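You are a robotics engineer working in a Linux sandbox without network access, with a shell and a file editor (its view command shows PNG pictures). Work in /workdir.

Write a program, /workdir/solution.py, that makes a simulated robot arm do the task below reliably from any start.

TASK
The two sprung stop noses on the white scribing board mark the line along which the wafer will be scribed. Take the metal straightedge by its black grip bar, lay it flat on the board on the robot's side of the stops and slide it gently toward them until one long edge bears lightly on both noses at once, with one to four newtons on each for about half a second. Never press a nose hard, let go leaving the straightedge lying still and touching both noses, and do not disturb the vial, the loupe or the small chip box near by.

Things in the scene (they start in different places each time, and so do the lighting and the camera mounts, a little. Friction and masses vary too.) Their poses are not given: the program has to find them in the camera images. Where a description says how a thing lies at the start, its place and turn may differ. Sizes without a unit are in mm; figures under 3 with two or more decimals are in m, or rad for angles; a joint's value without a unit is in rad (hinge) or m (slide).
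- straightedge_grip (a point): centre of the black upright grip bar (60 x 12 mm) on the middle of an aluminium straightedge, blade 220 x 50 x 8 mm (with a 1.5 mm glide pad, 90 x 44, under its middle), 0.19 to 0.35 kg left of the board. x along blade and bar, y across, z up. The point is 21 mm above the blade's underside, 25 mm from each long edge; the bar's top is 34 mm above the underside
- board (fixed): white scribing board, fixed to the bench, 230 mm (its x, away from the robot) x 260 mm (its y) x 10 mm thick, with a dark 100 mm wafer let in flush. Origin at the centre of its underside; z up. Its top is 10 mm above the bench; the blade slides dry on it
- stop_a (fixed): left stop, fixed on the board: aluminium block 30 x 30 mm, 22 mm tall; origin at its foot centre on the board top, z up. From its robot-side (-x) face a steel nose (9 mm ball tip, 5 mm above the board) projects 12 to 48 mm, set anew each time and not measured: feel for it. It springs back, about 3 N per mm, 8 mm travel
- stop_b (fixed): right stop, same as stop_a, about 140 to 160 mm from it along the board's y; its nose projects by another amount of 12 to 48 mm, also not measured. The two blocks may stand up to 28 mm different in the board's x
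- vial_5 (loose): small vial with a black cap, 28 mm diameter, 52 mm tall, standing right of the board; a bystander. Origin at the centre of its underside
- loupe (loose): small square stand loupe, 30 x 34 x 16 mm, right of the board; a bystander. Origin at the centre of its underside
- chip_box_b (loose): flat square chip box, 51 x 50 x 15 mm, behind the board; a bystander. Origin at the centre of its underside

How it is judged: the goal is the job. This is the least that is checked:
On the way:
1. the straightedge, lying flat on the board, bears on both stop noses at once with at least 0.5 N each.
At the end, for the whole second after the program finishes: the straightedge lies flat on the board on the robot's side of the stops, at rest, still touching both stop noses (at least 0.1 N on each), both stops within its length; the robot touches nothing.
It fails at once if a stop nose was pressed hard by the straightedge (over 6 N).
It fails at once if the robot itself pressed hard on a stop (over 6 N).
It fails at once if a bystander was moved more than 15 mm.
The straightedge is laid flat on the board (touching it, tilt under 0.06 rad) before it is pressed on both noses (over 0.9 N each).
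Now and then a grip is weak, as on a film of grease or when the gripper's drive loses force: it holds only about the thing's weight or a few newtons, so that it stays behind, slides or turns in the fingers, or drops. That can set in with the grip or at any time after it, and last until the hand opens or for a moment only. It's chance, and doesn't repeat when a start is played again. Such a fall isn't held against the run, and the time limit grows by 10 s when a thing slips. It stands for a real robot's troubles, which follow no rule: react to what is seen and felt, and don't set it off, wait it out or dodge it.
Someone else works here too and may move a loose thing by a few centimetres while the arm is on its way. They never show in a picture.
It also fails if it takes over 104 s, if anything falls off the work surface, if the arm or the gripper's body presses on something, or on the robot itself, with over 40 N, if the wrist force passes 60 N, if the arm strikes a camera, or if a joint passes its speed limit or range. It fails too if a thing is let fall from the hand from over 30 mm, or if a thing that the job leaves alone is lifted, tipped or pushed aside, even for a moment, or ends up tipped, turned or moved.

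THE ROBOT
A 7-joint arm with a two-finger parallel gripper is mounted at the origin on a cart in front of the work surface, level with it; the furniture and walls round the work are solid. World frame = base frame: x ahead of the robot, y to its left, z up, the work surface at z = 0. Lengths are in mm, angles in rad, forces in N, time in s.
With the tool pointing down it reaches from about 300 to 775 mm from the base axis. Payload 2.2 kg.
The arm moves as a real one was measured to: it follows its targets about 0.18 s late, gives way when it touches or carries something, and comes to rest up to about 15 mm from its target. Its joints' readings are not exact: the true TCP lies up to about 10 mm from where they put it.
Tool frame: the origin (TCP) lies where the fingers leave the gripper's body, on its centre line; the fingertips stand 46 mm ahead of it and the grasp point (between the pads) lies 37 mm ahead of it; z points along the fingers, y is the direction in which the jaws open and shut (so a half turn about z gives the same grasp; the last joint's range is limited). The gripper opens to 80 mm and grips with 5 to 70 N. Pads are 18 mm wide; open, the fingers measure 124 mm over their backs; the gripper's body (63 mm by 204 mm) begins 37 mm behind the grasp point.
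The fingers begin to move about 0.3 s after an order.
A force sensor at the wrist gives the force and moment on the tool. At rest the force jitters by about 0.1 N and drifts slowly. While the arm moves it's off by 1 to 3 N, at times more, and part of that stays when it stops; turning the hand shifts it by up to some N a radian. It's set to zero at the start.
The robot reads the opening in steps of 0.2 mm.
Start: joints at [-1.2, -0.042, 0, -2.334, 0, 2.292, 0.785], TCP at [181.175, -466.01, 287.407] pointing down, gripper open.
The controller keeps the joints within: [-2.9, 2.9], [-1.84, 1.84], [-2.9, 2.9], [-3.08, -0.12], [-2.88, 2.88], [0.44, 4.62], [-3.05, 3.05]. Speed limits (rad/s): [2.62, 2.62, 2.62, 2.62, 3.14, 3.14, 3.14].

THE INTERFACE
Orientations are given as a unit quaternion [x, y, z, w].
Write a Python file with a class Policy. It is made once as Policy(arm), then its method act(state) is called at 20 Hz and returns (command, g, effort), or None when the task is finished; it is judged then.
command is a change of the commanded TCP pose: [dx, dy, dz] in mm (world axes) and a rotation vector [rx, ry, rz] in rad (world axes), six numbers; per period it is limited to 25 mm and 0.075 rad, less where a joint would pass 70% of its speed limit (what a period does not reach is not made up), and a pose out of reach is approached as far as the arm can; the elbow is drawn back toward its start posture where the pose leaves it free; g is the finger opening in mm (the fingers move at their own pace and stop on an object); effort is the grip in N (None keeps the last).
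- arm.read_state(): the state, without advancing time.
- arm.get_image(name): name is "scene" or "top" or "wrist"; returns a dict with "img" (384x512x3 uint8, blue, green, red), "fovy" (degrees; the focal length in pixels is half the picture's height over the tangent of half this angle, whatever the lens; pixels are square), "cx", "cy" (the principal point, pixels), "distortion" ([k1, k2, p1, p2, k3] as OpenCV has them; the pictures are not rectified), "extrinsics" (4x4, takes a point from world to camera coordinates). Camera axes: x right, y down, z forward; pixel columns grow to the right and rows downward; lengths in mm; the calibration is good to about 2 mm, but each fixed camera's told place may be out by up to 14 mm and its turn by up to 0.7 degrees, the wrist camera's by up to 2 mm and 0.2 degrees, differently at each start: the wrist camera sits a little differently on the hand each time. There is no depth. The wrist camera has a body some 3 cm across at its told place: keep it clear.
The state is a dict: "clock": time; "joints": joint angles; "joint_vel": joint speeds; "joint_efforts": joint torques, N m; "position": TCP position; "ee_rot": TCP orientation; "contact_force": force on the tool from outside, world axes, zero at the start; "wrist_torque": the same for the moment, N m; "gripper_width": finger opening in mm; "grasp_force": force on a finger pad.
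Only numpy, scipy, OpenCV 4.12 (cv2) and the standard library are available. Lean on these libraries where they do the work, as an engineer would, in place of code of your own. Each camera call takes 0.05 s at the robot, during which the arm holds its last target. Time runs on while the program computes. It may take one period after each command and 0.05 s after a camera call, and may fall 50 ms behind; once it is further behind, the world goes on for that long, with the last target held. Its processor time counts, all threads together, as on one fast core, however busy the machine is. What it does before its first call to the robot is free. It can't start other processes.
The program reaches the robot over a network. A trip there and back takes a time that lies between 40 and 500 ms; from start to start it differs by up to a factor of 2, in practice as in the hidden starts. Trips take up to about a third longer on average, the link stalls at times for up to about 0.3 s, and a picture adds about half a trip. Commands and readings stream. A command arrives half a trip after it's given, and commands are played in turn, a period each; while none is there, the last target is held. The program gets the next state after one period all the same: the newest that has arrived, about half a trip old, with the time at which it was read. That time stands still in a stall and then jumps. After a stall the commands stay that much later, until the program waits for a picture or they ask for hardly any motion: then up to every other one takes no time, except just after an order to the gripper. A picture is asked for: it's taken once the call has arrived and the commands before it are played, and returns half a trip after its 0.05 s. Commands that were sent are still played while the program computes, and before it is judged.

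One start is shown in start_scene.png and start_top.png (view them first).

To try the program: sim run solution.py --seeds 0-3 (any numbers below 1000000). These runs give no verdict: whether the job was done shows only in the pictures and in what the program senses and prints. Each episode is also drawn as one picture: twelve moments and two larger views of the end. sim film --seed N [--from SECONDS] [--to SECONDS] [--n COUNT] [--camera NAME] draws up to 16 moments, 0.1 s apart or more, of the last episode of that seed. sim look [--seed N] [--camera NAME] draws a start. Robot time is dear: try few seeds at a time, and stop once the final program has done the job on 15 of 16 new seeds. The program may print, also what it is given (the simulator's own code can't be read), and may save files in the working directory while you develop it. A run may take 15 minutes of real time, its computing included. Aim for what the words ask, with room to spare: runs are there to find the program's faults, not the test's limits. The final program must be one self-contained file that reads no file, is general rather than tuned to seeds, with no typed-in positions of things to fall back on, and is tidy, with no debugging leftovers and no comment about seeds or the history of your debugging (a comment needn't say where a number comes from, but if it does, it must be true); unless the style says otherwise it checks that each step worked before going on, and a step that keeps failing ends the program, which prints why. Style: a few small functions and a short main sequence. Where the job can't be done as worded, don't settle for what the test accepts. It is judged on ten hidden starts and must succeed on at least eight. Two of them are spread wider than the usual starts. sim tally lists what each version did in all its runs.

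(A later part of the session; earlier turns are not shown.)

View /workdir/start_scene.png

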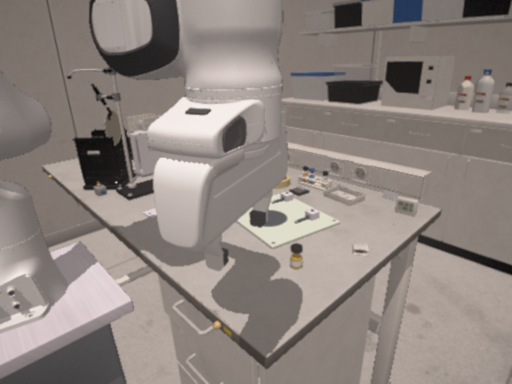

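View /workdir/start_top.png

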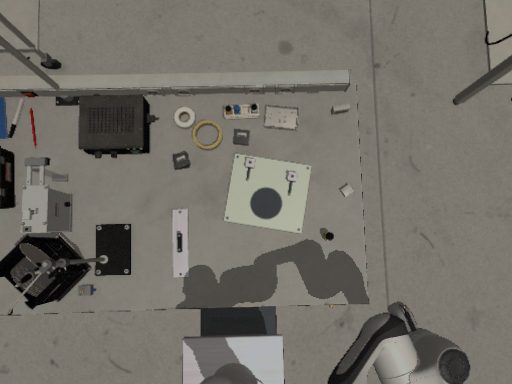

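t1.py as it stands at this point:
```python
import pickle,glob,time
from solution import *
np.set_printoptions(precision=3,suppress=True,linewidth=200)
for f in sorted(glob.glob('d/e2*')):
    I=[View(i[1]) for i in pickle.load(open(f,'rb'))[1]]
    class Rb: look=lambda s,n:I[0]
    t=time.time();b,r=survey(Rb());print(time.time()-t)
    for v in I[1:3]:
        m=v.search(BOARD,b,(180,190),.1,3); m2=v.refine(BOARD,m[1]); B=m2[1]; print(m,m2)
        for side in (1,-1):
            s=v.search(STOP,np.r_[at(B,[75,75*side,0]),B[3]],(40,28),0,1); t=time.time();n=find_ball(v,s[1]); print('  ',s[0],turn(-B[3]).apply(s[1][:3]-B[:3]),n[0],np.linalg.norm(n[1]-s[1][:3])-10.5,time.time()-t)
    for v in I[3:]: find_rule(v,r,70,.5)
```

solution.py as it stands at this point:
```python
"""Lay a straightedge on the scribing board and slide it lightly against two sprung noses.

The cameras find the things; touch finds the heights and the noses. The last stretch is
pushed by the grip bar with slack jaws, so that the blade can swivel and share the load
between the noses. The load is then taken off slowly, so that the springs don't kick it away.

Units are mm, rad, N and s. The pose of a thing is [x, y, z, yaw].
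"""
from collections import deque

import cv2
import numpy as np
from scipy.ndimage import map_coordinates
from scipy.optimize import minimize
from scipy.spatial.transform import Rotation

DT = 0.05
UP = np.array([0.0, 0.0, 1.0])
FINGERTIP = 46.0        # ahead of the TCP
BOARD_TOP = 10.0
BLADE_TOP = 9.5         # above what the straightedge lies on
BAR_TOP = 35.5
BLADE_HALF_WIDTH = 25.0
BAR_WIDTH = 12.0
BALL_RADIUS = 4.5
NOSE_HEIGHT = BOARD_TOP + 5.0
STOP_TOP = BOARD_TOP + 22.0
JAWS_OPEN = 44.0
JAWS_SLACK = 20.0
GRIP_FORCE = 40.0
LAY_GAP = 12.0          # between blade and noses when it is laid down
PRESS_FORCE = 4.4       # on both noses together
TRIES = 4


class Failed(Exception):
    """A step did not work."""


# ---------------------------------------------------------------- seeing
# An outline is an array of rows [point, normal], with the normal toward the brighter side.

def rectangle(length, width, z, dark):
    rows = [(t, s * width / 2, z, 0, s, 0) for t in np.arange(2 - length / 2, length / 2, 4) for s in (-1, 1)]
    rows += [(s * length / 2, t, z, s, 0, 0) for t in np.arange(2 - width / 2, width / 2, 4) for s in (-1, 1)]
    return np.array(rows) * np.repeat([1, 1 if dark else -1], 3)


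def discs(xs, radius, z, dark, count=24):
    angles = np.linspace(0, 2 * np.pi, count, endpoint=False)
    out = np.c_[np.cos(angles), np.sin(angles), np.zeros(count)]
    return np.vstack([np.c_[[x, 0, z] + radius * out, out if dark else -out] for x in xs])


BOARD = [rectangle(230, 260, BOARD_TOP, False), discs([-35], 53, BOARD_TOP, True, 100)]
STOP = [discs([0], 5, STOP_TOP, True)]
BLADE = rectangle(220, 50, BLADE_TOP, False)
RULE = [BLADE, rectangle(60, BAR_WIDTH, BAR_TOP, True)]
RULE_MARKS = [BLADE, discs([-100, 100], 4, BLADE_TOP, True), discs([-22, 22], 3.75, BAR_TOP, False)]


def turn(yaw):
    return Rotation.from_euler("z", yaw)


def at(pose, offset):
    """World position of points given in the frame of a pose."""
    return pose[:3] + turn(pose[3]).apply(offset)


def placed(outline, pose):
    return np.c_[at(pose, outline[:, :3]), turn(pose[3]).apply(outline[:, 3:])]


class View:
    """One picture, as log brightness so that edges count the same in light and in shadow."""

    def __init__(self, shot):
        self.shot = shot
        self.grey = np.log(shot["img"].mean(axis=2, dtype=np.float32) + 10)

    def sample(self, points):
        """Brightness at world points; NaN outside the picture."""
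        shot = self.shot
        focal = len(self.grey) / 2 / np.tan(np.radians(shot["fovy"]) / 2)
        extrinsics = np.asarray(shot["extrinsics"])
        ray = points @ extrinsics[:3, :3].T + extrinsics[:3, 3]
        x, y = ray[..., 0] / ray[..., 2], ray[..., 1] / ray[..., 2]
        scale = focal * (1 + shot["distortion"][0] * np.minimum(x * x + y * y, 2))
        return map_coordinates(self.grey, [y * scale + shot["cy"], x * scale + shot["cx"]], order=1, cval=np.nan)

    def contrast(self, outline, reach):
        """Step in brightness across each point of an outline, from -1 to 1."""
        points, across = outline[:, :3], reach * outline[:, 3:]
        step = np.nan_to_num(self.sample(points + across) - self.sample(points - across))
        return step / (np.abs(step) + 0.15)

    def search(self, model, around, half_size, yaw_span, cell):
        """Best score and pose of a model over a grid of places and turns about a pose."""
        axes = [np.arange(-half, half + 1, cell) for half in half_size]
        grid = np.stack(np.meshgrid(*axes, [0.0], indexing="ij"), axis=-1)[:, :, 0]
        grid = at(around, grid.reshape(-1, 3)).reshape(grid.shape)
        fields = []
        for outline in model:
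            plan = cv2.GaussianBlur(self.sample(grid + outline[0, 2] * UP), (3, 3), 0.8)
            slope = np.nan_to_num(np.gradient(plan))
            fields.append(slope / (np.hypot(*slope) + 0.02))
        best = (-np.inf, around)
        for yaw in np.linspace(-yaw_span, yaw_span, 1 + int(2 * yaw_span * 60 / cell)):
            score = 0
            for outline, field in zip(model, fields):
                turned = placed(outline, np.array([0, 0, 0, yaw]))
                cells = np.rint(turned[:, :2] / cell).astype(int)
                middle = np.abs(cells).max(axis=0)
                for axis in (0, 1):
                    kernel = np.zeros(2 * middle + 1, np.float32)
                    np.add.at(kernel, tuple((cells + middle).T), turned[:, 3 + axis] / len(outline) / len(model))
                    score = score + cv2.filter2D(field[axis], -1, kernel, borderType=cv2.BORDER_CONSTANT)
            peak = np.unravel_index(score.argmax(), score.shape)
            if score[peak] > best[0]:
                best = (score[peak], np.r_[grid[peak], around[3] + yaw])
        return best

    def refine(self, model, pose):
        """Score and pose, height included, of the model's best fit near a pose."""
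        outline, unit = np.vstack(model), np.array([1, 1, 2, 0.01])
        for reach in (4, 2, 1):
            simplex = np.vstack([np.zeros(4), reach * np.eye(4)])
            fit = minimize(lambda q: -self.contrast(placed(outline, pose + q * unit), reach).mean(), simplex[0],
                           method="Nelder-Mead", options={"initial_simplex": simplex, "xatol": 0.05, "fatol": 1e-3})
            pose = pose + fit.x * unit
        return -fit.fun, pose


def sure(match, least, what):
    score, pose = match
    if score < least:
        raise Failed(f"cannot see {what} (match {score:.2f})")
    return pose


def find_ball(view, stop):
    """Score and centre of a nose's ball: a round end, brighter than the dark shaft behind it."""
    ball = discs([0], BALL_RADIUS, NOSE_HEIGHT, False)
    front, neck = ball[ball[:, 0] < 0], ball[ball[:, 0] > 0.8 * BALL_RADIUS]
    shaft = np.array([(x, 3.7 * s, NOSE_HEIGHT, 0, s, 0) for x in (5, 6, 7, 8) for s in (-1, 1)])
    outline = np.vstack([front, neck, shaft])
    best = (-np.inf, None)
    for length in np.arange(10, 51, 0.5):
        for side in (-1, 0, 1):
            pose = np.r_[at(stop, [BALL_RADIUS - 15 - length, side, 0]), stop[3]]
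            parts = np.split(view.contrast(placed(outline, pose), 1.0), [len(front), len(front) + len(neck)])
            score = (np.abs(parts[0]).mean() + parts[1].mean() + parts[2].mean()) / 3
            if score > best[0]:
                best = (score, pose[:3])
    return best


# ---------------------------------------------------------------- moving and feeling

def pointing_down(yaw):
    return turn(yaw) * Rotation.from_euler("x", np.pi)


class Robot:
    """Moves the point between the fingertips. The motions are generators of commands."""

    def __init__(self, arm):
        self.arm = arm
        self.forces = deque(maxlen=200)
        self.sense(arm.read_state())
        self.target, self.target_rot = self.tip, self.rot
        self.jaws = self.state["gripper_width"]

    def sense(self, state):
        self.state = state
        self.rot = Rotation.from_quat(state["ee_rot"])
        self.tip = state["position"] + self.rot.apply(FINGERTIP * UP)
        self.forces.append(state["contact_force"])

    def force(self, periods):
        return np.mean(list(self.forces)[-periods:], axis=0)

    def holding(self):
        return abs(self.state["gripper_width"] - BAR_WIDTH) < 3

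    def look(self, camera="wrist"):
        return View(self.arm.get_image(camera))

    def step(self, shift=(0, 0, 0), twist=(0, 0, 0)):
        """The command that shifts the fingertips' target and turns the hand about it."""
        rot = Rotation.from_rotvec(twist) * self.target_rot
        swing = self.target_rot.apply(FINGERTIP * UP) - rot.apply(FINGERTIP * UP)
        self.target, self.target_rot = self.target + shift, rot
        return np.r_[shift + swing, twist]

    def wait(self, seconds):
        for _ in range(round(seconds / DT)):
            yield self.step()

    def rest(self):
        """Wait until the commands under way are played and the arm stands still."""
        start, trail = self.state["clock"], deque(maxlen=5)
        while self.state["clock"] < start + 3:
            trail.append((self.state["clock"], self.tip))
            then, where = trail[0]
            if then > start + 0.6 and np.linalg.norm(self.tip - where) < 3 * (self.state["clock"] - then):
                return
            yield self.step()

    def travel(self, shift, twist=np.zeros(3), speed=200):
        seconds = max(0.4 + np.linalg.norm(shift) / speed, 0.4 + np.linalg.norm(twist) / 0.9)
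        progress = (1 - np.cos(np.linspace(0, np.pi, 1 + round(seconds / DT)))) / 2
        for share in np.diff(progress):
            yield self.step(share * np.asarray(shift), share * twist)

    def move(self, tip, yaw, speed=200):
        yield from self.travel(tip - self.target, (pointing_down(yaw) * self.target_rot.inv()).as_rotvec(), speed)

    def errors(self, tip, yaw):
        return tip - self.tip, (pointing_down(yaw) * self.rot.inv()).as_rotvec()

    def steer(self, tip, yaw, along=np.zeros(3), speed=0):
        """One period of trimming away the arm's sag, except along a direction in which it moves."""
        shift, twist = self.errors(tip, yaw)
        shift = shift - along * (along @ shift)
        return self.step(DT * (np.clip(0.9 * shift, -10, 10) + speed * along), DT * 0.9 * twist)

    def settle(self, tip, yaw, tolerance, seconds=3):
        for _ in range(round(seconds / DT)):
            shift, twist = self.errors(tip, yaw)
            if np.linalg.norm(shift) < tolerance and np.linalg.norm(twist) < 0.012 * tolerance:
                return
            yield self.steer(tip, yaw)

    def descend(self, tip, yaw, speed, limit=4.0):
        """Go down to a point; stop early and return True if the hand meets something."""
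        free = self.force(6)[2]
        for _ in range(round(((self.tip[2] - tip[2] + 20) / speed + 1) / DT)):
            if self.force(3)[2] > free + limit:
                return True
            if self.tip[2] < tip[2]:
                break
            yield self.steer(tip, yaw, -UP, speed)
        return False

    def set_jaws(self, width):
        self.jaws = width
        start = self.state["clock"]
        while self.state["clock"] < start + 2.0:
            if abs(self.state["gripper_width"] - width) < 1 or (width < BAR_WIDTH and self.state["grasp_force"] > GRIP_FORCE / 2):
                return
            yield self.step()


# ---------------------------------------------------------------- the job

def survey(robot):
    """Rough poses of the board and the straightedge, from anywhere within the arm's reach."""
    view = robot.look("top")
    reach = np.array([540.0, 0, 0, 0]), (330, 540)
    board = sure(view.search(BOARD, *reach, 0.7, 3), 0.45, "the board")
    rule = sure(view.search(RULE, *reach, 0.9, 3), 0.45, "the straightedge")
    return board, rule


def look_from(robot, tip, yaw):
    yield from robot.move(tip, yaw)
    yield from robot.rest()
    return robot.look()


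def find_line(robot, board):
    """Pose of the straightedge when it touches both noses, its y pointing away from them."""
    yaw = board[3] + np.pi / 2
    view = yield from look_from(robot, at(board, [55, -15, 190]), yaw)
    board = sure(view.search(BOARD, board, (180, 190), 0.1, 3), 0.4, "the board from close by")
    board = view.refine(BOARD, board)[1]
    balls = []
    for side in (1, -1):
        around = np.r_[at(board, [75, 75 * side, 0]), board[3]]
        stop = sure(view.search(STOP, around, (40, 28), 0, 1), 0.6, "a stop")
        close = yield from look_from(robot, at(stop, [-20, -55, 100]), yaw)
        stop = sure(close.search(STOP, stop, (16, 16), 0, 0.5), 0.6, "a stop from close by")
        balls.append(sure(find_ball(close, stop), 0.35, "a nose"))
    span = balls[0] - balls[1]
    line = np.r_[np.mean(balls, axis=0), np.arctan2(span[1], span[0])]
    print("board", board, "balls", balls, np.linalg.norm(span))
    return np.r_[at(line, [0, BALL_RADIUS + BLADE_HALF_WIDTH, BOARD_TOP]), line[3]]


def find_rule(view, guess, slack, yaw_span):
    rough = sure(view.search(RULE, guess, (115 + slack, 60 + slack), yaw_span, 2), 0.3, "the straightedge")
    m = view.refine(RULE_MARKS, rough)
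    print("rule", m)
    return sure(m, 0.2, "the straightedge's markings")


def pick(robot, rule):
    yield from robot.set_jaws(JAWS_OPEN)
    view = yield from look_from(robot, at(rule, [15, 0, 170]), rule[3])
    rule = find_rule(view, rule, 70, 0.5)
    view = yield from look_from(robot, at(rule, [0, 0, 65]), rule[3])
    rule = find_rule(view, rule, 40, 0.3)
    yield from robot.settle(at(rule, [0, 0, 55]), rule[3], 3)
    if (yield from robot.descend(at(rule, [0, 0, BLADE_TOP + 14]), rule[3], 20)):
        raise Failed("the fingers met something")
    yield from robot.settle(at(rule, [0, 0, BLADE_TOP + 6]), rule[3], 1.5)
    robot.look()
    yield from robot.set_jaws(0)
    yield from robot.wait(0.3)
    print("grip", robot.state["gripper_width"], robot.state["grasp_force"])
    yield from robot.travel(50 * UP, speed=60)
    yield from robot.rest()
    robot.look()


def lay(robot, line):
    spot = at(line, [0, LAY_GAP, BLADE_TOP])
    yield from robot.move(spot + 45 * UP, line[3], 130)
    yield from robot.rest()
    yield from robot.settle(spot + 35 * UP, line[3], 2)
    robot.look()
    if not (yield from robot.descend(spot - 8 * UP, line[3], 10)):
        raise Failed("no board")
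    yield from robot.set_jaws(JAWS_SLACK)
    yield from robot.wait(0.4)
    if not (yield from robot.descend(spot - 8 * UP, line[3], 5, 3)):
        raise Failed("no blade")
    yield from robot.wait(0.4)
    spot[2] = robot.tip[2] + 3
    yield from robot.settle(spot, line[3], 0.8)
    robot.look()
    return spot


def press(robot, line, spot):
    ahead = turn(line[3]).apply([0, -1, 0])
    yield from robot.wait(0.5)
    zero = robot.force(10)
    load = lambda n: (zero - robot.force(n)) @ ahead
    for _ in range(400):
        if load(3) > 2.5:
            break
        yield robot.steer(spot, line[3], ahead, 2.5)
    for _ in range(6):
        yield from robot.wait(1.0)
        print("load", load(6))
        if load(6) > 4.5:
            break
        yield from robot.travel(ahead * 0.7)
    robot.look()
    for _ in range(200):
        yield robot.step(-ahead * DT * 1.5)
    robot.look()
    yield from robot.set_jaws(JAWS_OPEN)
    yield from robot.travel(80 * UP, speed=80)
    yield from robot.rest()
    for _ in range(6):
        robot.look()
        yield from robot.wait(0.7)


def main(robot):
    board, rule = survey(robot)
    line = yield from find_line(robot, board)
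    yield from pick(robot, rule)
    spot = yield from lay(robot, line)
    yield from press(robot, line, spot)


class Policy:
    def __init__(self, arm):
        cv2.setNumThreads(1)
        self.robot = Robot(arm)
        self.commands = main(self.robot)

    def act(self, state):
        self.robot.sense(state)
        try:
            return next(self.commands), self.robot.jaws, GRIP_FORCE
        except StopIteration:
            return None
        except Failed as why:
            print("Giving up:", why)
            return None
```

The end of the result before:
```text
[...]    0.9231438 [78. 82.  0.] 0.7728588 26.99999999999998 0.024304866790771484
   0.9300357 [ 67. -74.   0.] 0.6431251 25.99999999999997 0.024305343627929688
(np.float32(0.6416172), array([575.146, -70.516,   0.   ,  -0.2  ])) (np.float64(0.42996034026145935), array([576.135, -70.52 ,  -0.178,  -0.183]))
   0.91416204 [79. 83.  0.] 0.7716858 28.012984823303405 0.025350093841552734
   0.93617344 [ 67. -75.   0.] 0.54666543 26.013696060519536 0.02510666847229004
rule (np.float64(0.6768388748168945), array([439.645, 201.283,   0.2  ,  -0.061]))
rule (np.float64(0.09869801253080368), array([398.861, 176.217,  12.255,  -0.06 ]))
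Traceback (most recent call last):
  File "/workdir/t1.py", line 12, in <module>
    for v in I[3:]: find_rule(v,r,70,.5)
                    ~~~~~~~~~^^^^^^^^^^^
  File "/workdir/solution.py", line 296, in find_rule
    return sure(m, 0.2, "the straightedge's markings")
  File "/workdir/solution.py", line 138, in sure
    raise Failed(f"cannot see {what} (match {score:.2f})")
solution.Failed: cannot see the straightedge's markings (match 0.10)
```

```bash
cd /workdir; sed -i 's/rough = sure(view.search(RULE, guess/rough = sure(view.search(RULE_MARKS, guess/; s/print("rule", m)/print("rule", rough, m)/' solution.py; python3 t1.py | grep rule; cat solution.py wrap.txt > dev.py; sim run dev.py --seeds 1
```

```text
rule [406.179 214.17    0.     -0.017] (np.float64(0.5698974132537842), array([406.365, 214.004,  -1.087,  -0.019]))
rule [406.179 214.17    0.     -0.017] (np.float64(0.46384984254837036), array([403.932, 215.186,  -2.21 ,  -0.014]))
rule [521.457 222.243   0.      0.233] (np.float64(0.7289215326309204), array([521.951, 222.141,   0.18 ,   0.234]))
rule [519.497 221.846   0.      0.233] (np.float64(0.5406957864761353), array([519.564, 222.923,  -0.645,   0.239]))
rule [438.501 200.973   0.     -0.067] (np.float64(0.6765432357788086), array([439.651, 201.251,   0.198,  -0.06 ]))
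rule [438.501 200.973   0.     -0.067] (np.float64(0.609768271446228), array([437.672, 202.733,  -0.748,  -0.061]))
rule [534.493 210.287   0.      0.05 ] (np.float64(0.6902061104774475), array([534.952, 210.786,   0.331,   0.043]))
rule [532.396 212.185   0.      0.05 ] (np.float64(0.5961562395095825), array([532.223, 211.327,  -1.203,   0.045]))
seed 1: ran (85.68 s, 1.31 s of it while the program computed)
  peaks (forces smoothed over 0.04 s; joint_speed as a share of its limit): {'wrist_N': 11.39, 'joint_speed': 0.52}
  printed:
    board [475.108 -59.384  -0.33    0.236] balls [array([474.096,  19.573,  -0.33 ]), array([ 515.764, -125.709,   -0.33 ])] 151.13983591363333
    rule [406.179 214.17    0.     -0.017] (np.float64(0.587799608707428), array([406.557, 213.617,  -0.984,  -0.02 ]))
    rule [403.558 213.676  -0.984  -0.02 ] (np.float64(0.49939075112342834), array([402.87 , 214.851,  -2.505,  -0.014]))
    grip 11.679 39.99580979347229
    load 2.751824080914143
    load 3.1004558483000255
    load 3.354909792379919
    load 3.748171503038593
    load 4.123941850344578
    load 4.373082553571339
seed 1 drawn, picture: /workdir/pics/film_6_1.png
1 run
```

```bash
cd /workdir; cat > show.py <<'E'
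import pickle,glob,cv2,numpy as np,sys
from scipy.spatial.transform import Rotation as R
np.set_printoptions(precision=2,suppress=True,linewidth=200,floatmode='fixed')
f=sorted(glob.glob('d/r_*'))[int(sys.argv[1])]; t0=float(sys.argv[2]); t1=float(sys.argv[3]); n=int(sys.argv[4])
log,im=pickle.load(open(f,'rb'))
I=[i[1]['img'].copy() for i in im]
for i,j in zip(I,im): cv2.putText(i,'%.1f'%j[2]['clock'],(5,20),0,.7,(0,0,255),2)
I=I[:16]
while len(I)%4: I.append(0*I[0])
cv2.imwrite('m.png',np.vstack([np.hstack(I[i:i+4]) for i in range(0,len(I),4)]))
last=None
for st,tip,tg,j,nm in log:
    if nm!=last: print('%.1f %s;'%(st['clock'],nm),end=' '); last=nm
print()
for k in range(0,len(log),n):
    st,tip,tg,j,nm=log[k]
    if t0<=st['clock']<=t1:
        F=np.mean([l[0]['contact_force'] for l in log[max(0,k-n+1):k+1]],0)
        print('%.2f'%st['clock'],tip,tg-tip,F,'%.1f %.2f'%(st['gripper_width'],st['grasp_force']),(R.from_quat(st['ee_rot'])*R.from_euler('x',np.pi)).as_euler('xyz')*100,nm)
E
python3 show.py -1 22 78 8
```

View /workdir/m.png

```text
0.0 find_line/look_from/move/travel; 4.8 find_line/look_from/rest; 5.7 find_line/look_from/move/travel; 6.8 find_line/look_from/rest; 7.7 find_line/look_from/move/travel; 9.1 find_line/look_from/rest; 9.9 pick/set_jaws; 11.1 pick/look_from/move/travel; 13.7 pick/look_from/rest; 14.5 pick/look_from/move/travel; 16.0 pick/look_from/rest; 16.8 pick/settle; 19.1 pick/descend; 21.1 pick/settle; 21.4 pick/set_jaws; 22.6 pick/wait; 22.9 pick/travel; 24.1 pick/rest; 25.0 lay/move/travel; 27.9 lay/rest; 28.9 lay/settle; 30.8 lay/descend; 35.2 lay/set_jaws; 35.8 lay/wait; 36.2 lay/descend; 37.7 lay/wait; 38.1 lay/settle; 41.1 press/wait; 41.9 press; 56.4 press/wait; 57.4 press/travel; 57.8 press/wait; 58.8 press/travel; 59.2 press/wait; 60.2 press/travel; 60.6 press/wait; 61.6 press/travel; 62.0 press/wait; 63.0 press/travel; 63.4 press/wait; 64.4 press/travel; 64.8 press; 75.0 press/set_jaws; 76.1 press/travel; 77.5 press/rest; 78.4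 press/wait; 84.2 ; 
22.38 [403.49 214.94  11.76] [ 6.88  3.44 -2.20] [0.50 1.41 0.23] 27.5 0.00 [-0.13  0.02 -1.22] pick/set_jaws
22.78 [403.87 214.23  11.73] [ 6.49  4.15 -2.18] [0.25 0.76 0.81] 11.7 40.00 [-0.20 -0.02 -1.22] pick/wait
23.18 [403.88 214.28  11.76] [6.48 4.10 6.85] [0.17 0.93 0.91] 11.7 40.00 [-0.20 -0.03 -1.20] pick/travel
23.57 [404.39 214.69  12.12] [ 5.98  3.69 30.15] [-0.16  0.85  0.23] 11.7 40.00 [-0.15 -0.14 -1.12] pick/travel
23.98 [410.31 217.88  30.30] [ 0.06  0.50 28.46] [ 0.51  1.40 -2.35] 11.7 39.99 [ 0.21 -1.11 -1.00] pick/travel
24.38 [413.94 219.57  48.67] [-3.57 -1.19 10.88] [ 0.59  1.39 -1.72] 11.7 39.99 [ 0.14 -1.35 -0.95] pick/rest
24.77 [413.15 219.23  49.11] [-2.78 -0.86 10.44] [ 0.56  1.45 -2.23] 11.7 39.99 [ 0.08 -1.24 -0.93] pick/rest
25.45 [413.09 219.29  49.09] [-1.72 -7.31 10.56] [ 0.52  1.46 -2.14] 11.7 39.99 [ 0.07 -1.24 -0.90] lay/move/travel
25.85 [413.21 214.58  48.42] [  3.70 -37.63  11.81] [ 0.61  1.79 -2.21] 11.7 39.99 [-0.24 -1.00  4.67] lay/move/travel
26.26 [421.03 173.53  49.03] [  5.02 -54.52  12.14] [ 1.04  2.12 -2.02] 11.7 39.99 [-0.25  0.09 27.97] lay/move/travel
26.65 [429.62 116.51  50.76] [  7.11 -65.07  11.52] [-0.01  2.09 -2.95] 11.7 39.99 [ 1.01  0.50 63.78] lay/move/travel
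27.05 [439.97  47.70  52.31] [  6.51 -58.00  10.97] [-1.05  2.75 -1.11] 11.7 39.99 [  1.29  -0.45 107.37] lay/move/travel
27.46 [443.10 -14.15  53.12] [  9.97 -37.90  10.84] [-0.93  2.04 -1.75] 11.7 39.99 [  0.63  -1.07 147.90] lay/move/travel
27.85 [447.36 -52.36  57.13] [  7.68 -12.15   7.04] [-1.10  1.77 -1.85] 11.7 39.99 [ -0.10  -0.82 173.98] lay/rest
28.25 [449.21 -61.59  58.85] [ 5.83 -2.92  5.32] [-1.17  1.94 -2.00] 11.7 40.00 [ -0.22  -0.71 182.54] lay/rest
28.65 [449.11 -61.95  58.81] [ 5.93 -2.56  5.36] [-1.20  2.05 -2.04] 11.7 39.99 [ -0.20  -0.69 183.21] lay/rest
29.05 [448.83 -62.83  58.55] [ 7.32 -1.99  4.82] [-1.20  2.18 -2.08] 11.7 39.99 [ -0.00  -0.36 183.57] lay/settle
29.45 [449.39 -63.50  58.73] [ 8.95 -1.82  3.06] [-1.27  2.30 -2.16] 11.7 39.99 [  0.08   0.05 184.12] lay/settle
29.85 [450.87 -64.15  59.35] [ 9.19 -1.38  0.66] [-1.26  2.25 -2.10] 11.7 40.00 [ -0.06   0.34 184.62] lay/settle
30.26 [452.29 -64.34  57.84] [ 8.97 -1.27  0.55] [-1.46  2.19 -1.95] 11.7 39.99 [  0.03   0.23 184.83] lay/settle
30.65 [453.45 -64.43  56.16] [ 8.56 -1.22  1.26] [-1.27  2.31 -1.90] 11.7 39.99 [  0.15   0.08 184.93] lay/settle
31.33 [454.32 -64.48  55.02] [ 8.05 -1.19 -0.75] [-1.38  2.22 -1.97] 11.7 39.99 [  0.24  -0.00 184.99] lay/descend
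31.73 [453.78 -64.41  52.58] [ 8.93 -1.26 -2.31] [-1.45  2.20 -1.85] 11.7 39.99 [  0.64  -0.20 185.00] lay/descend
32.13 [453.44 -64.30  48.84] [ 9.80 -1.44 -2.57] [-1.42  2.16 -1.98] 11.7 39.99 [  1.20  -0.47 185.01] lay/descend
32.54 [453.57 -64.26  45.21] [10.28 -1.56 -2.94] [-1.49  2.17 -1.86] 11.7 39.99 [  1.34  -0.58 185.02] lay/descend
32.94 [454.12 -64.29  41.10] [10.14 -1.62 -2.83] [-1.44  2.13 -1.77] 11.7 39.99 [  0.86  -0.44 185.01] lay/descend
33.34 [454.57 -64.32  37.20] [ 9.93 -1.67 -2.93] [-1.46  1.99 -1.67] 11.7 39.99 [  0.48  -0.31 185.01] lay/descend
33.73 [454.84 -64.29  33.34] [ 9.76 -1.77 -3.07] [-1.57  2.22 -1.79] 11.7 39.99 [  0.25  -0.23 185.02] lay/descend
34.14 [454.97 -64.33  29.30] [ 9.68 -1.79 -3.03] [-1.43  1.94 -1.94] 11.7 39.99 [  0.13  -0.18 185.01] lay/descend
34.54 [455.07 -64.37  25.39] [ 9.58 -1.81 -3.12] [-1.48  1.97 -1.81] 11.7 40.00 [  0.06  -0.14 185.01] lay/descend
34.94 [455.16 -64.28  22.82] [ 9.46 -1.96 -4.55] [-2.23  2.13 -0.35] 11.7 40.00 [ -0.00  -0.09 184.99] lay/descend
35.33 [455.23 -64.23  22.68] [ 9.36 -2.05 -6.91] [-3.81  2.56  2.46] 11.7 40.00 [ -0.02  -0.04 184.92] lay/set_jaws
35.73 [455.42 -64.17  22.45] [ 9.17 -2.12 -6.68] [-4.79  2.77  4.47] 13.5 0.00 [ -0.10   0.00 184.88] lay/set_jaws
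36.14 [456.37 -64.50  20.49] [ 8.22 -1.79 -4.73] [-4.65  2.57  4.33] 19.9 2.37 [ -0.50   0.13 185.12] lay/wait
36.53 [456.37 -64.48  20.50] [ 7.80 -1.82 -6.48] [-5.30  2.64  5.21] 19.9 2.46 [ -0.50   0.13 185.13] lay/descend
36.93 [456.37 -64.45  20.49] [ 7.32 -1.85 -8.47] [-5.45  2.65  5.54] 19.9 2.68 [ -0.49   0.15 185.11] lay/descend
37.34 [456.35 -64.46  20.46] [  6.86  -1.85 -10.44] [-5.61  2.70  6.53] 19.9 3.39 [ -0.47   0.17 185.09] lay/descend
37.73 [456.33 -64.45  20.45] [  6.52  -1.88 -11.93] [-5.91  2.77  7.93] 19.9 4.08 [ -0.46   0.18 185.08] lay/wait
38.14 [456.32 -64.49  20.43] [  6.42  -1.83 -11.64] [-6.16  2.76  9.15] 19.9 4.45 [ -0.46   0.18 185.07] lay/settle
38.53 [456.31 -64.51  20.42] [  5.97  -1.83 -10.55] [-6.25  2.88  9.28] 19.9 4.50 [ -0.46   0.18 185.07] lay/settle
38.94 [456.32 -64.47  20.43] [ 5.49 -1.88 -9.47] [-6.33  2.87  9.44] 19.9 4.56 [ -0.46   0.18 185.07] lay/settle
39.33 [456.33 -64.48  20.43] [ 5.02 -1.88 -8.40] [-6.37  2.96  9.53] 19.9 4.61 [ -0.46   0.18 185.06] lay/settle
39.73 [456.36 -64.50  20.44] [ 4.53 -1.87 -7.32] [-6.28  2.99  9.62] 19.9 4.66 [ -0.46   0.19 185.05] lay/settle
40.13 [456.33 -64.49  20.42] [ 4.10 -1.90 -6.21] [-6.37  2.98  9.76] 19.9 4.70 [ -0.45   0.18 185.05] lay/settle
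40.53 [456.32 -64.46  20.41] [ 3.65 -1.94 -5.12] [-6.42  3.03  9.84] 19.9 4.73 [ -0.45   0.19 185.05] lay/settle
40.94 [456.32 -64.49  20.42] [ 3.19 -1.91 -4.04] [-6.43  3.08  9.88] 19.9 4.76 [ -0.45   0.19 185.04] lay/settle
41.62 [456.34 -64.48  20.43] [ 3.05 -1.93 -3.78] [-6.41  3.07 10.00] 19.9 4.79 [ -0.45   0.19 185.05] press/wait
42.02 [456.34 -64.46  20.44] [ 3.51 -1.75 -3.25] [-6.45  3.17 10.00] 19.9 4.80 [ -0.45   0.19 185.05] press
42.42 [456.31 -64.45  20.42] [ 4.48 -1.37 -2.14] [-6.30  3.08  9.71] 19.9 4.41 [ -0.44   0.19 185.04] press
42.82 [456.27 -64.45  20.44] [ 5.45 -1.00 -1.08] [-5.23  2.72  8.42] 19.9 3.72 [ -0.41   0.20 185.03] press
43.22 [456.31 -64.48  20.50] [ 6.33 -0.59 -0.08] [-4.63  2.43  7.25] 19.9 3.28 [ -0.26   0.16 185.01] press
43.62 [456.32 -64.47  20.57] [ 7.26 -0.21  0.89] [-4.70  2.24  6.48] 19.9 2.87 [  0.11   0.02 185.01] press
44.02 [456.38 -64.46  20.66] [8.13 0.16 1.82] [-4.72  2.03  5.75] 19.9 2.54 [  0.35  -0.07 185.01] press
44.42 [456.41 -64.43  20.70] [9.03 0.52 2.77] [-4.97  1.82  5.18] 19.9 2.28 [  0.48  -0.13 185.00] press
44.83 [459.41 -63.63  22.03] [6.95 0.12 2.22] [-2.81  1.83  1.60] 19.9 0.29 [  0.05   0.03 185.12] press
45.22 [459.44 -63.61  22.04] [7.85 0.50 2.71] [-2.19  1.70 -0.17] 19.9 0.44 [  0.05   0.03 185.11] press
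45.62 [459.74 -63.46  22.20] [8.47 0.75 3.03] [-2.30  1.50 -0.48] 19.9 0.47 [  0.12  -0.01 185.11] press
46.02 [460.63 -63.06  22.62] [8.52 0.70 2.96] [-2.32  1.47 -0.61] 19.9 0.47 [  0.10  -0.02 185.17] press
46.42 [461.40 -62.71  22.97] [8.71 0.65 2.84] [-2.50  1.67 -0.70] 19.9 0.47 [  0.08  -0.02 185.22] press
46.83 [462.26 -62.33  23.38] [8.81 0.53 2.50] [-2.47  1.64 -0.61] 19.9 0.47 [  0.05  -0.02 185.27] press
47.22 [463.09 -62.06  23.78] [8.96 0.49 2.05] [-2.48  1.75 -0.56] 19.9 0.47 [  0.01  -0.02 185.29] press
47.62 [463.89 -61.77  24.15] [9.13 0.42 1.47] [-2.40  1.69 -0.53] 19.9 0.47 [ -0.01  -0.02 185.32] press
48.02 [464.69 -61.53  24.54] [9.31 0.39 0.74] [-2.39  1.72 -0.56] 19.9 0.47 [ -0.04  -0.02 185.34] press
48.42 [465.50 -61.32  24.86] [ 9.48  0.40 -0.05] [-2.29  1.68 -0.52] 19.9 0.49 [ -0.07  -0.02 185.36] press
48.82 [466.11 -61.17  24.76] [ 9.85  0.47 -0.44] [-2.55  1.67 -0.19] 19.9 0.63 [ -0.03  -0.05 185.37] press
49.22 [466.71 -61.07  24.65] [10.22  0.61 -0.77] [-2.78  1.60  0.27] 19.9 0.77 [  0.02  -0.06 185.39] press
49.62 [467.31 -60.97  24.62] [10.58  0.77 -1.18] [-3.14  1.63  0.68] 19.9 1.11 [  0.04  -0.06 185.40] press
50.02 [467.42 -60.97  24.64] [11.44  1.05 -1.63] [-3.68  1.58  1.07] 19.9 0.94 [  0.14  -0.08 185.39] press
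50.42 [468.46 -60.81  24.65] [11.35  1.19 -2.06] [-3.80  1.54  1.54] 19.9 1.17 [  0.08  -0.06 185.41] press
50.82 [469.00 -60.73  24.63] [11.75  1.45 -2.47] [-4.05  1.47  2.02] 19.9 1.26 [  0.05  -0.04 185.41] press
51.22 [469.59 -60.62  24.63] [12.10  1.71 -2.89] [-4.23  1.53  2.41] 19.9 1.40 [  0.06  -0.05 185.42] press
51.62 [470.14 -60.53  24.62] [12.48  2.00 -3.31] [-4.64  1.49  2.75] 20.2 1.67 [  0.08  -0.05 185.42] press
52.02 [470.74 -60.40  24.61] [12.81  2.27 -3.73] [-4.98  1.38  3.22] 20.2 1.95 [  0.08  -0.05 185.42] press
52.42 [471.34 -60.31  24.61] [13.13  2.59 -4.15] [-5.07  1.24  3.24] 20.2 1.82 [  0.08  -0.04 185.43] press
52.83 [472.23 -60.17  24.28] [13.15  2.91 -4.18] [-5.25  1.20  3.71] 20.2 2.06 [  0.04  -0.03 185.44] press
53.22 [472.93 -60.01  23.97] [13.34  3.23 -4.12] [-5.33  1.20  3.58] 20.2 2.09 [  0.04  -0.03 185.45] press
53.62 [472.94 -60.03  23.96] [14.24  3.75 -4.30] [-5.82  1.04  3.98] 20.2 2.30 [  0.16  -0.06 185.43] press
54.02 [473.91 -59.95  23.88] [14.16  4.18 -4.40] [-5.79  0.91  3.94] 20.2 2.03 [  0.12  -0.04 185.46] press
54.42 [474.74 -60.00  23.90] [14.19  4.84 -4.59] [-5.95  0.57  4.12] 20.2 2.42 [  0.06   0.01 185.33] press
54.82 [475.19 -59.99  23.88] [14.59  5.51 -4.73] [-6.12  0.26  4.27] 20.2 2.54 [  0.10   0.02 185.19] press
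55.22 [475.16 -60.01  23.86] [15.46  6.23 -4.86] [-6.55 -0.05  4.51] 20.2 2.80 [  0.20   0.00 185.08] press
55.62 [475.29 -59.97  23.85] [16.17  6.90 -5.00] [-6.96 -0.19  4.93] 20.2 3.11 [  0.27  -0.01 185.01] press
56.02 [475.31 -59.97  23.86] [16.99  7.60 -5.16] [-7.39 -0.51  5.03] 20.2 3.30 [  0.30  -0.02 184.97] press
56.42 [475.35 -59.96  23.85] [17.57  8.11 -5.28] [-7.73 -0.77  5.23] 20.2 3.16 [  0.33  -0.02 184.95] press/wait
56.82 [475.45 -59.90  23.84] [17.48  8.05 -5.27] [-8.17 -1.01  5.65] 20.2 3.66 [  0.34  -0.03 184.95] press/wait
57.22 [475.48 -59.92  23.88] [17.45  8.07 -5.30] [-8.13 -1.06  5.61] 20.2 3.67 [  0.33  -0.02 184.94] press/wait
57.62 [475.46 -59.89  23.84] [18.05  8.21 -5.27] [-8.15 -1.02  5.62] 20.2 3.67 [  0.34  -0.03 184.94] press/travel
58.02 [475.49 -59.91  23.86] [18.11  8.25 -5.28] [-8.29 -1.03  5.66] 20.2 3.83 [  0.42  -0.06 184.92] press/wait
58.42 [475.49 -59.93  23.87] [18.11  8.28 -5.30] [-8.46 -1.08  5.75] 20.2 3.83 [  0.44  -0.06 184.92] press/wait
58.82 [475.51 -59.93  23.88] [18.19  8.30 -5.31] [-8.46 -1.09  5.74] 20.2 3.83 [  0.43  -0.07 184.91] press/travel
59.23 [475.49 -59.91  23.86] [18.79  8.45 -5.29] [-8.55 -1.10  5.67] 20.2 3.93 [  0.46  -0.08 184.91] press/wait
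59.62 [475.63 -59.88  23.86] [18.64  8.42 -5.29] [-8.70 -1.11  5.78] 20.2 3.98 [  0.53  -0.10 184.91] press/wait
60.02 [475.61 -59.88  23.85] [18.66  8.42 -5.28] [-8.72 -1.16  5.86] 20.2 3.98 [  0.54  -0.10 184.91] press/wait
60.42 [475.64 -59.88  23.86] [19.21  8.58 -5.29] [-8.72 -1.21  5.78] 20.2 3.98 [  0.53  -0.10 184.91] press/travel
60.83 [475.63 -59.88  23.86] [19.32  8.61 -5.29] [-8.94 -1.21  5.88] 20.2 4.15 [  0.62  -0.13 184.89] press/wait
61.22 [475.65 -59.89  23.87] [19.30  8.61 -5.29] [-9.07 -1.18  5.88] 20.2 4.15 [  0.64  -0.14 184.89] press/wait
61.62 [475.64 -59.90  23.86] [19.41  8.65 -5.28] [-9.05 -1.30  5.99] 20.2 4.15 [  0.64  -0.14 184.89] press/travel
62.02 [475.65 -59.89  23.86] [19.97  8.81 -5.29] [-9.12 -1.29  5.94] 20.2 4.24 [  0.66  -0.15 184.88] press/wait
62.42 [475.66 -59.87  23.87] [19.96  8.79 -5.29] [-9.43 -1.38  6.11] 20.2 4.33 [  0.75  -0.17 184.88] press/wait
62.82 [475.66 -59.87  23.88] [19.96  8.79 -5.30] [-9.46 -1.40  6.10] 20.2 4.33 [  0.75  -0.17 184.87] press/wait
63.22 [475.65 -59.86  23.86] [20.54  8.94 -5.28] [-9.42 -1.35  6.09] 20.2 4.33 [  0.75  -0.17 184.88] press/travel
63.62 [475.82 -59.83  23.88] [20.47  8.94 -5.30] [-9.52 -1.44  5.99] 20.2 4.47 [  0.83  -0.20 184.87] press/wait
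64.03 [475.84 -59.80  23.88] [20.45  8.92 -5.30] [-9.63 -1.47  6.16] 20.2 4.47 [  0.83  -0.20 184.88] press/wait
64.42 [475.83 -59.85  23.89] [20.56  9.00 -5.31] [-9.65 -1.50  6.22] 20.2 4.47 [  0.84  -0.20 184.87] press/travel
65.09 [475.86 -59.82  23.90] [20.96  9.09 -5.33] [-9.74 -1.54  6.24] 20.2 4.64 [  0.94  -0.23 184.86] press
65.50 [475.86 -59.83  23.91] [20.38  8.93 -5.34] [-9.99 -1.49  6.40] 20.2 4.63 [  0.95  -0.23 184.86] press
65.90 [475.85 -59.82  23.89] [19.82  8.75 -5.31] [-9.96 -1.40  6.37] 20.2 4.62 [  0.95  -0.23 184.87] press
66.29 [475.84 -59.82  23.88] [19.25  8.59 -5.31] [-9.94 -1.35  6.49] 20.2 4.62 [  0.95  -0.24 184.86] press
66.70 [475.85 -59.85  23.89] [18.66  8.45 -5.32] [-9.97 -1.23  6.55] 20.2 4.62 [  0.95  -0.23 184.86] press
67.09 [475.86 -59.84  23.89] [18.08  8.28 -5.31] [-9.97 -1.16  6.53] 20.2 4.61 [  0.95  -0.23 184.86] press
67.50 [475.86 -59.86  23.89] [17.50  8.13 -5.31] [-10.02  -1.09   6.61] 20.2 4.61 [  0.95  -0.23 184.85] press
67.90 [475.82 -59.86  23.85] [16.96  7.97 -5.27] [-10.02  -1.05   6.65] 20.2 4.60 [  0.96  -0.24 184.85] press
68.29 [475.81 -59.86  23.84] [16.39  7.81 -5.26] [-10.02  -0.97   6.69] 20.2 4.59 [  0.96  -0.24 184.85] press
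68.70 [475.80 -59.88  23.81] [15.83  7.66 -5.24] [-10.05  -0.86   6.76] 20.2 4.59 [  0.97  -0.24 184.85] press
69.09 [475.83 -59.86  23.85] [15.23  7.47 -5.27] [-10.09  -0.82   6.81] 20.2 4.58 [  0.96  -0.23 184.86] press
69.49 [475.81 -59.89  23.82] [14.66  7.33 -5.25] [-10.10  -0.72   6.86] 20.2 4.58 [  0.96  -0.24 184.85] press
69.90 [475.80 -59.87  23.80] [14.10  7.15 -5.23] [-10.09  -0.63   6.93] 20.2 4.57 [  0.97  -0.24 184.85] press
70.30 [475.79 -59.90  23.80] [13.54  7.02 -5.22] [-10.13  -0.61   6.94] 20.2 4.56 [  0.97  -0.24 184.85] press
70.69 [475.78 -59.91  23.81] [12.97  6.87 -5.24] [-10.13  -0.52   6.93] 20.2 4.54 [  0.97  -0.24 184.85] press
71.10 [475.77 -59.87  23.80] [12.40  6.66 -5.22] [-9.88 -0.44  6.88] 20.2 4.36 [  0.97  -0.24 184.85] press
71.50 [475.73 -59.91  23.77] [11.87  6.53 -5.20] [-9.54 -0.40  6.70] 20.2 4.19 [  0.98  -0.24 184.84] press
71.89 [475.70 -59.92  23.75] [11.32  6.38 -5.18] [-9.19 -0.34  6.56] 20.2 4.03 [  0.99  -0.24 184.84] press
72.29 [475.69 -59.94  23.76] [10.75  6.23 -5.18] [-8.88 -0.30  6.43] 20.2 3.88 [  0.99  -0.24 184.84] press
72.69 [475.66 -59.89  23.74] [10.20  6.01 -5.17] [-8.60 -0.23  6.38] 20.2 3.73 [  0.99  -0.24 184.85] press
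73.09 [475.65 -59.92  23.74] [ 9.63  5.88 -5.17] [-8.26 -0.17  6.36] 20.2 3.58 [  0.99  -0.24 184.84] press
73.49 [475.63 -59.90  23.72] [ 9.08  5.69 -5.15] [-7.98 -0.15  6.31] 20.2 3.43 [  1.00  -0.25 184.84] press
73.89 [475.02 -58.73  21.67] [ 9.12  4.36 -3.09] [-3.96  0.68  2.30] 19.9 0.63 [  1.13  -0.31 185.05] press
74.29 [474.87 -58.35  21.09] [ 8.68  3.81 -2.51] [-2.46  1.29  1.20] 19.9 0.66 [  1.15  -0.33 185.12] press
74.69 [474.84 -58.35  21.06] [ 8.14  3.64 -2.49] [-2.45  1.36  1.20] 19.9 0.66 [  1.15  -0.33 185.11] press
75.38 [474.84 -58.38  21.06] [ 7.71  3.55 -2.49] [-2.41  1.35  1.25] 19.9 0.65 [  1.16  -0.33 185.09] press/set_jaws
75.78 [474.82 -58.37  21.04] [ 7.73  3.54 -2.47] [-2.39  1.44  1.22] 20.2 0.59 [  1.16  -0.34 185.09] press/set_jaws
76.17 [475.34 -57.82  20.76] [ 7.20  2.99 -1.19] [-1.57  2.08  0.74] 43.7 0.00 [  0.91  -0.25 185.16] press/travel
76.57 [475.37 -57.71  20.62] [ 7.18  2.88 20.60] [-1.44  2.02  0.32] 44.0 0.00 [  0.90  -0.25 185.17] press/travel
76.97 [481.40 -58.51  31.95] [ 1.14  3.69 43.99] [-1.23  2.01 -0.19] 44.0 0.00 [ -0.48   0.37 185.16] press/travel
77.37 [487.64 -59.45  68.79] [-5.09  4.63 28.79] [-1.54  2.31  0.68] 44.0 0.00 [ -0.61   0.52 185.11] press/travel
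77.77 [487.81 -59.46  91.03] [-5.27  4.63  7.55] [-1.62  2.09  0.38] 44.0 0.00 [ -0.70   0.61 185.07] press/rest
```

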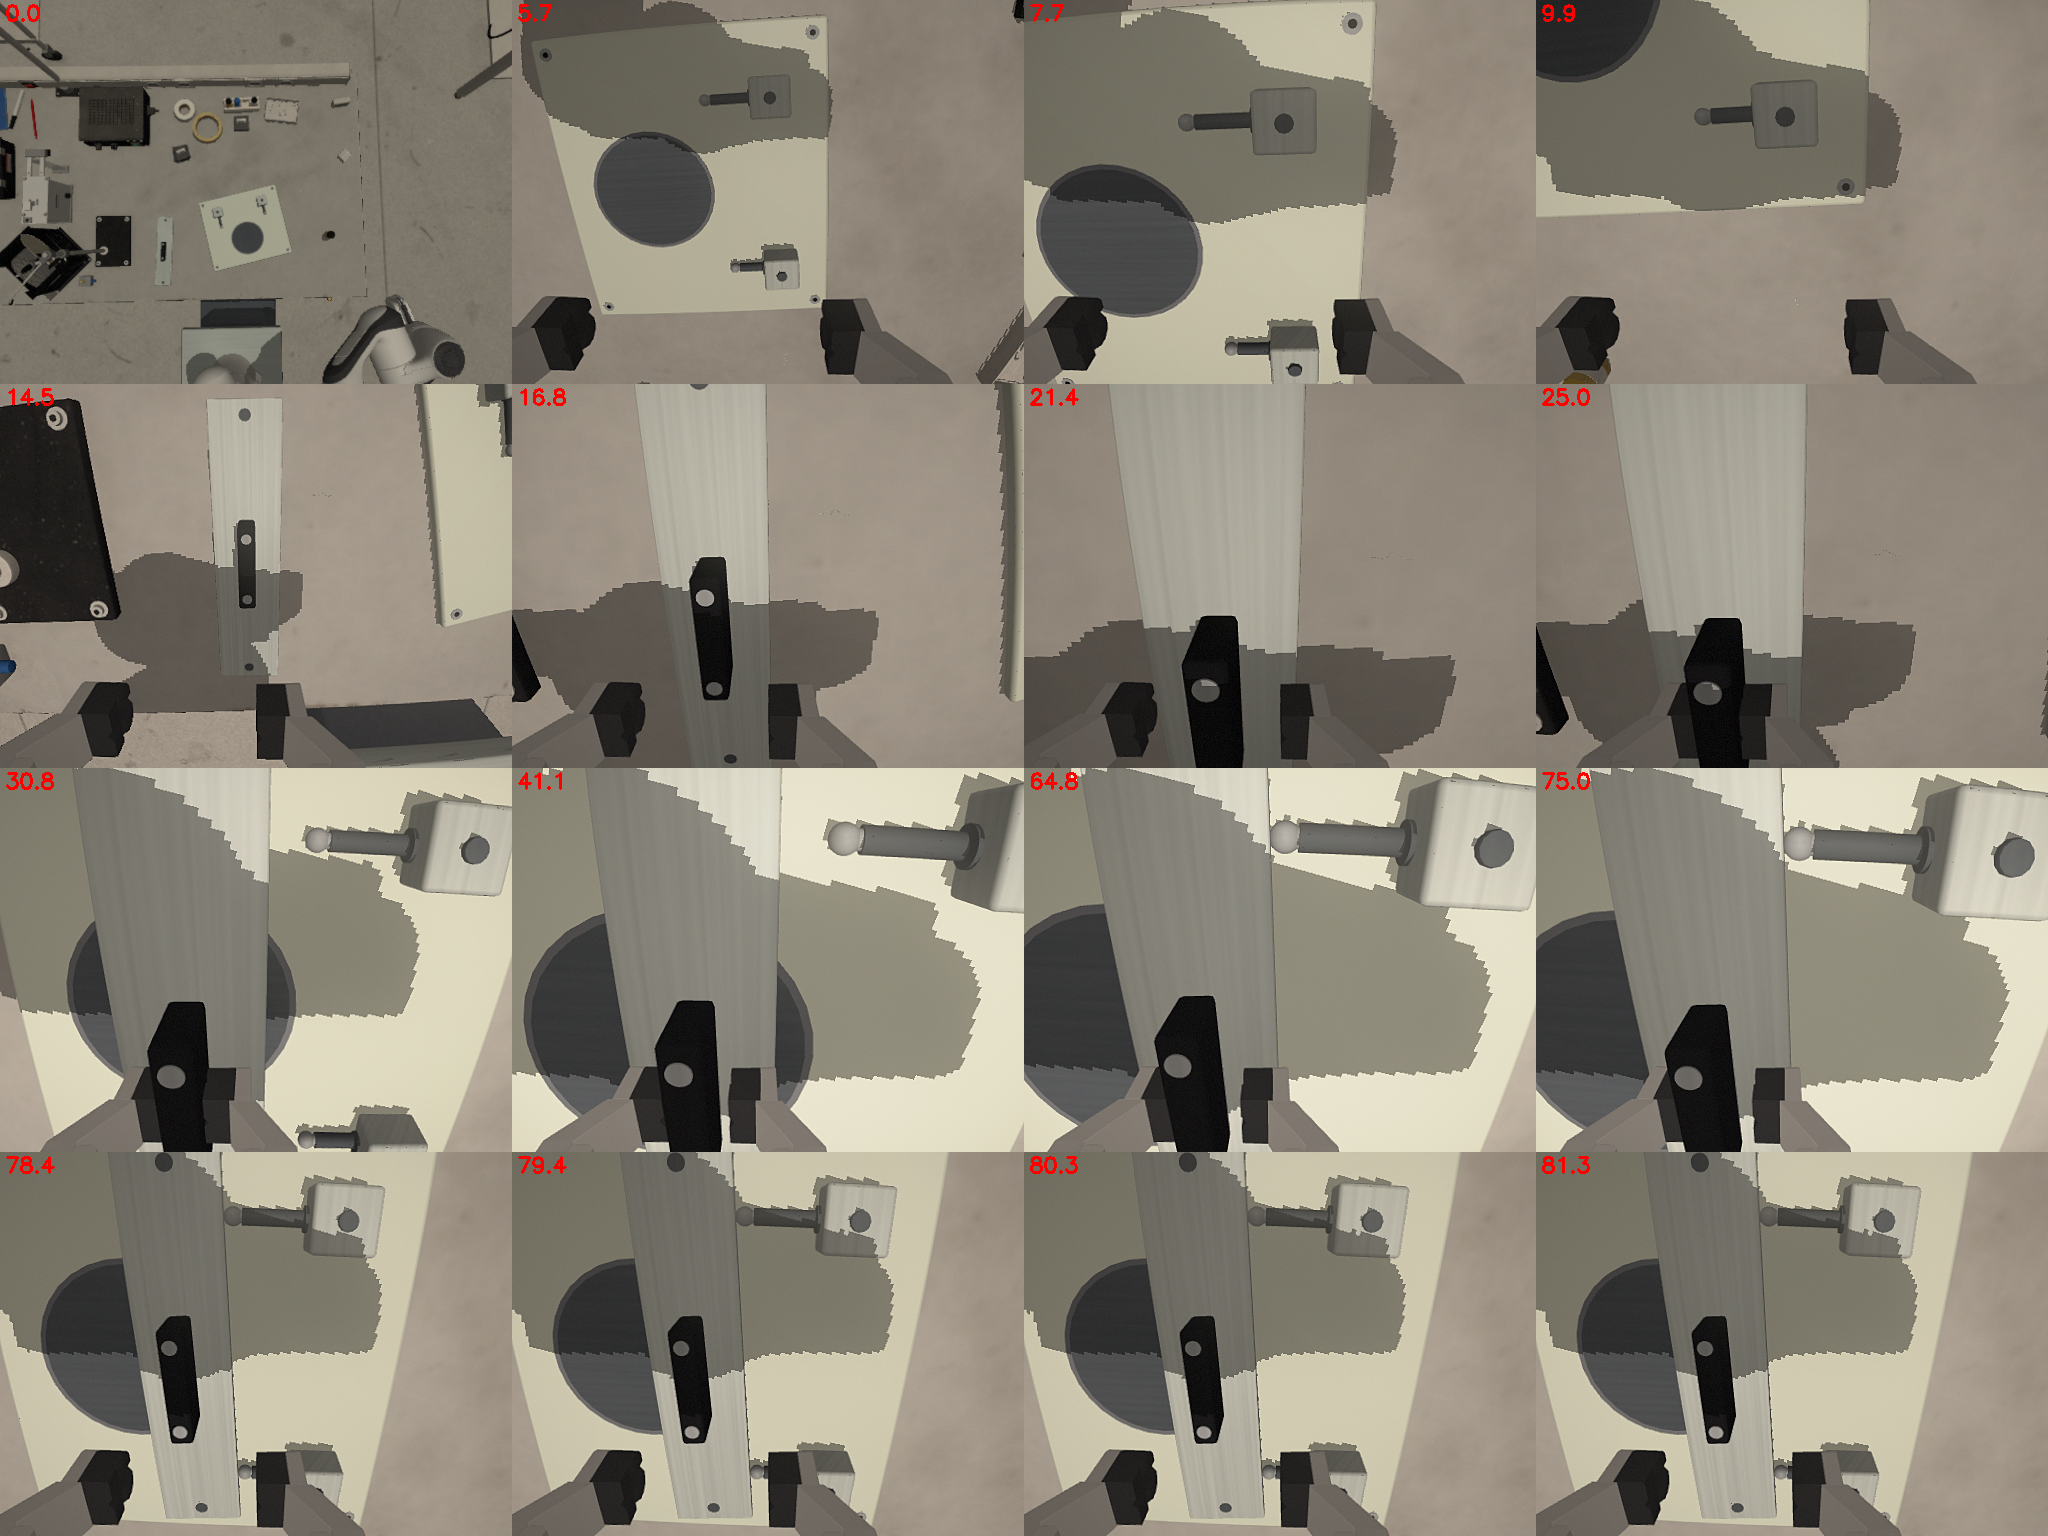

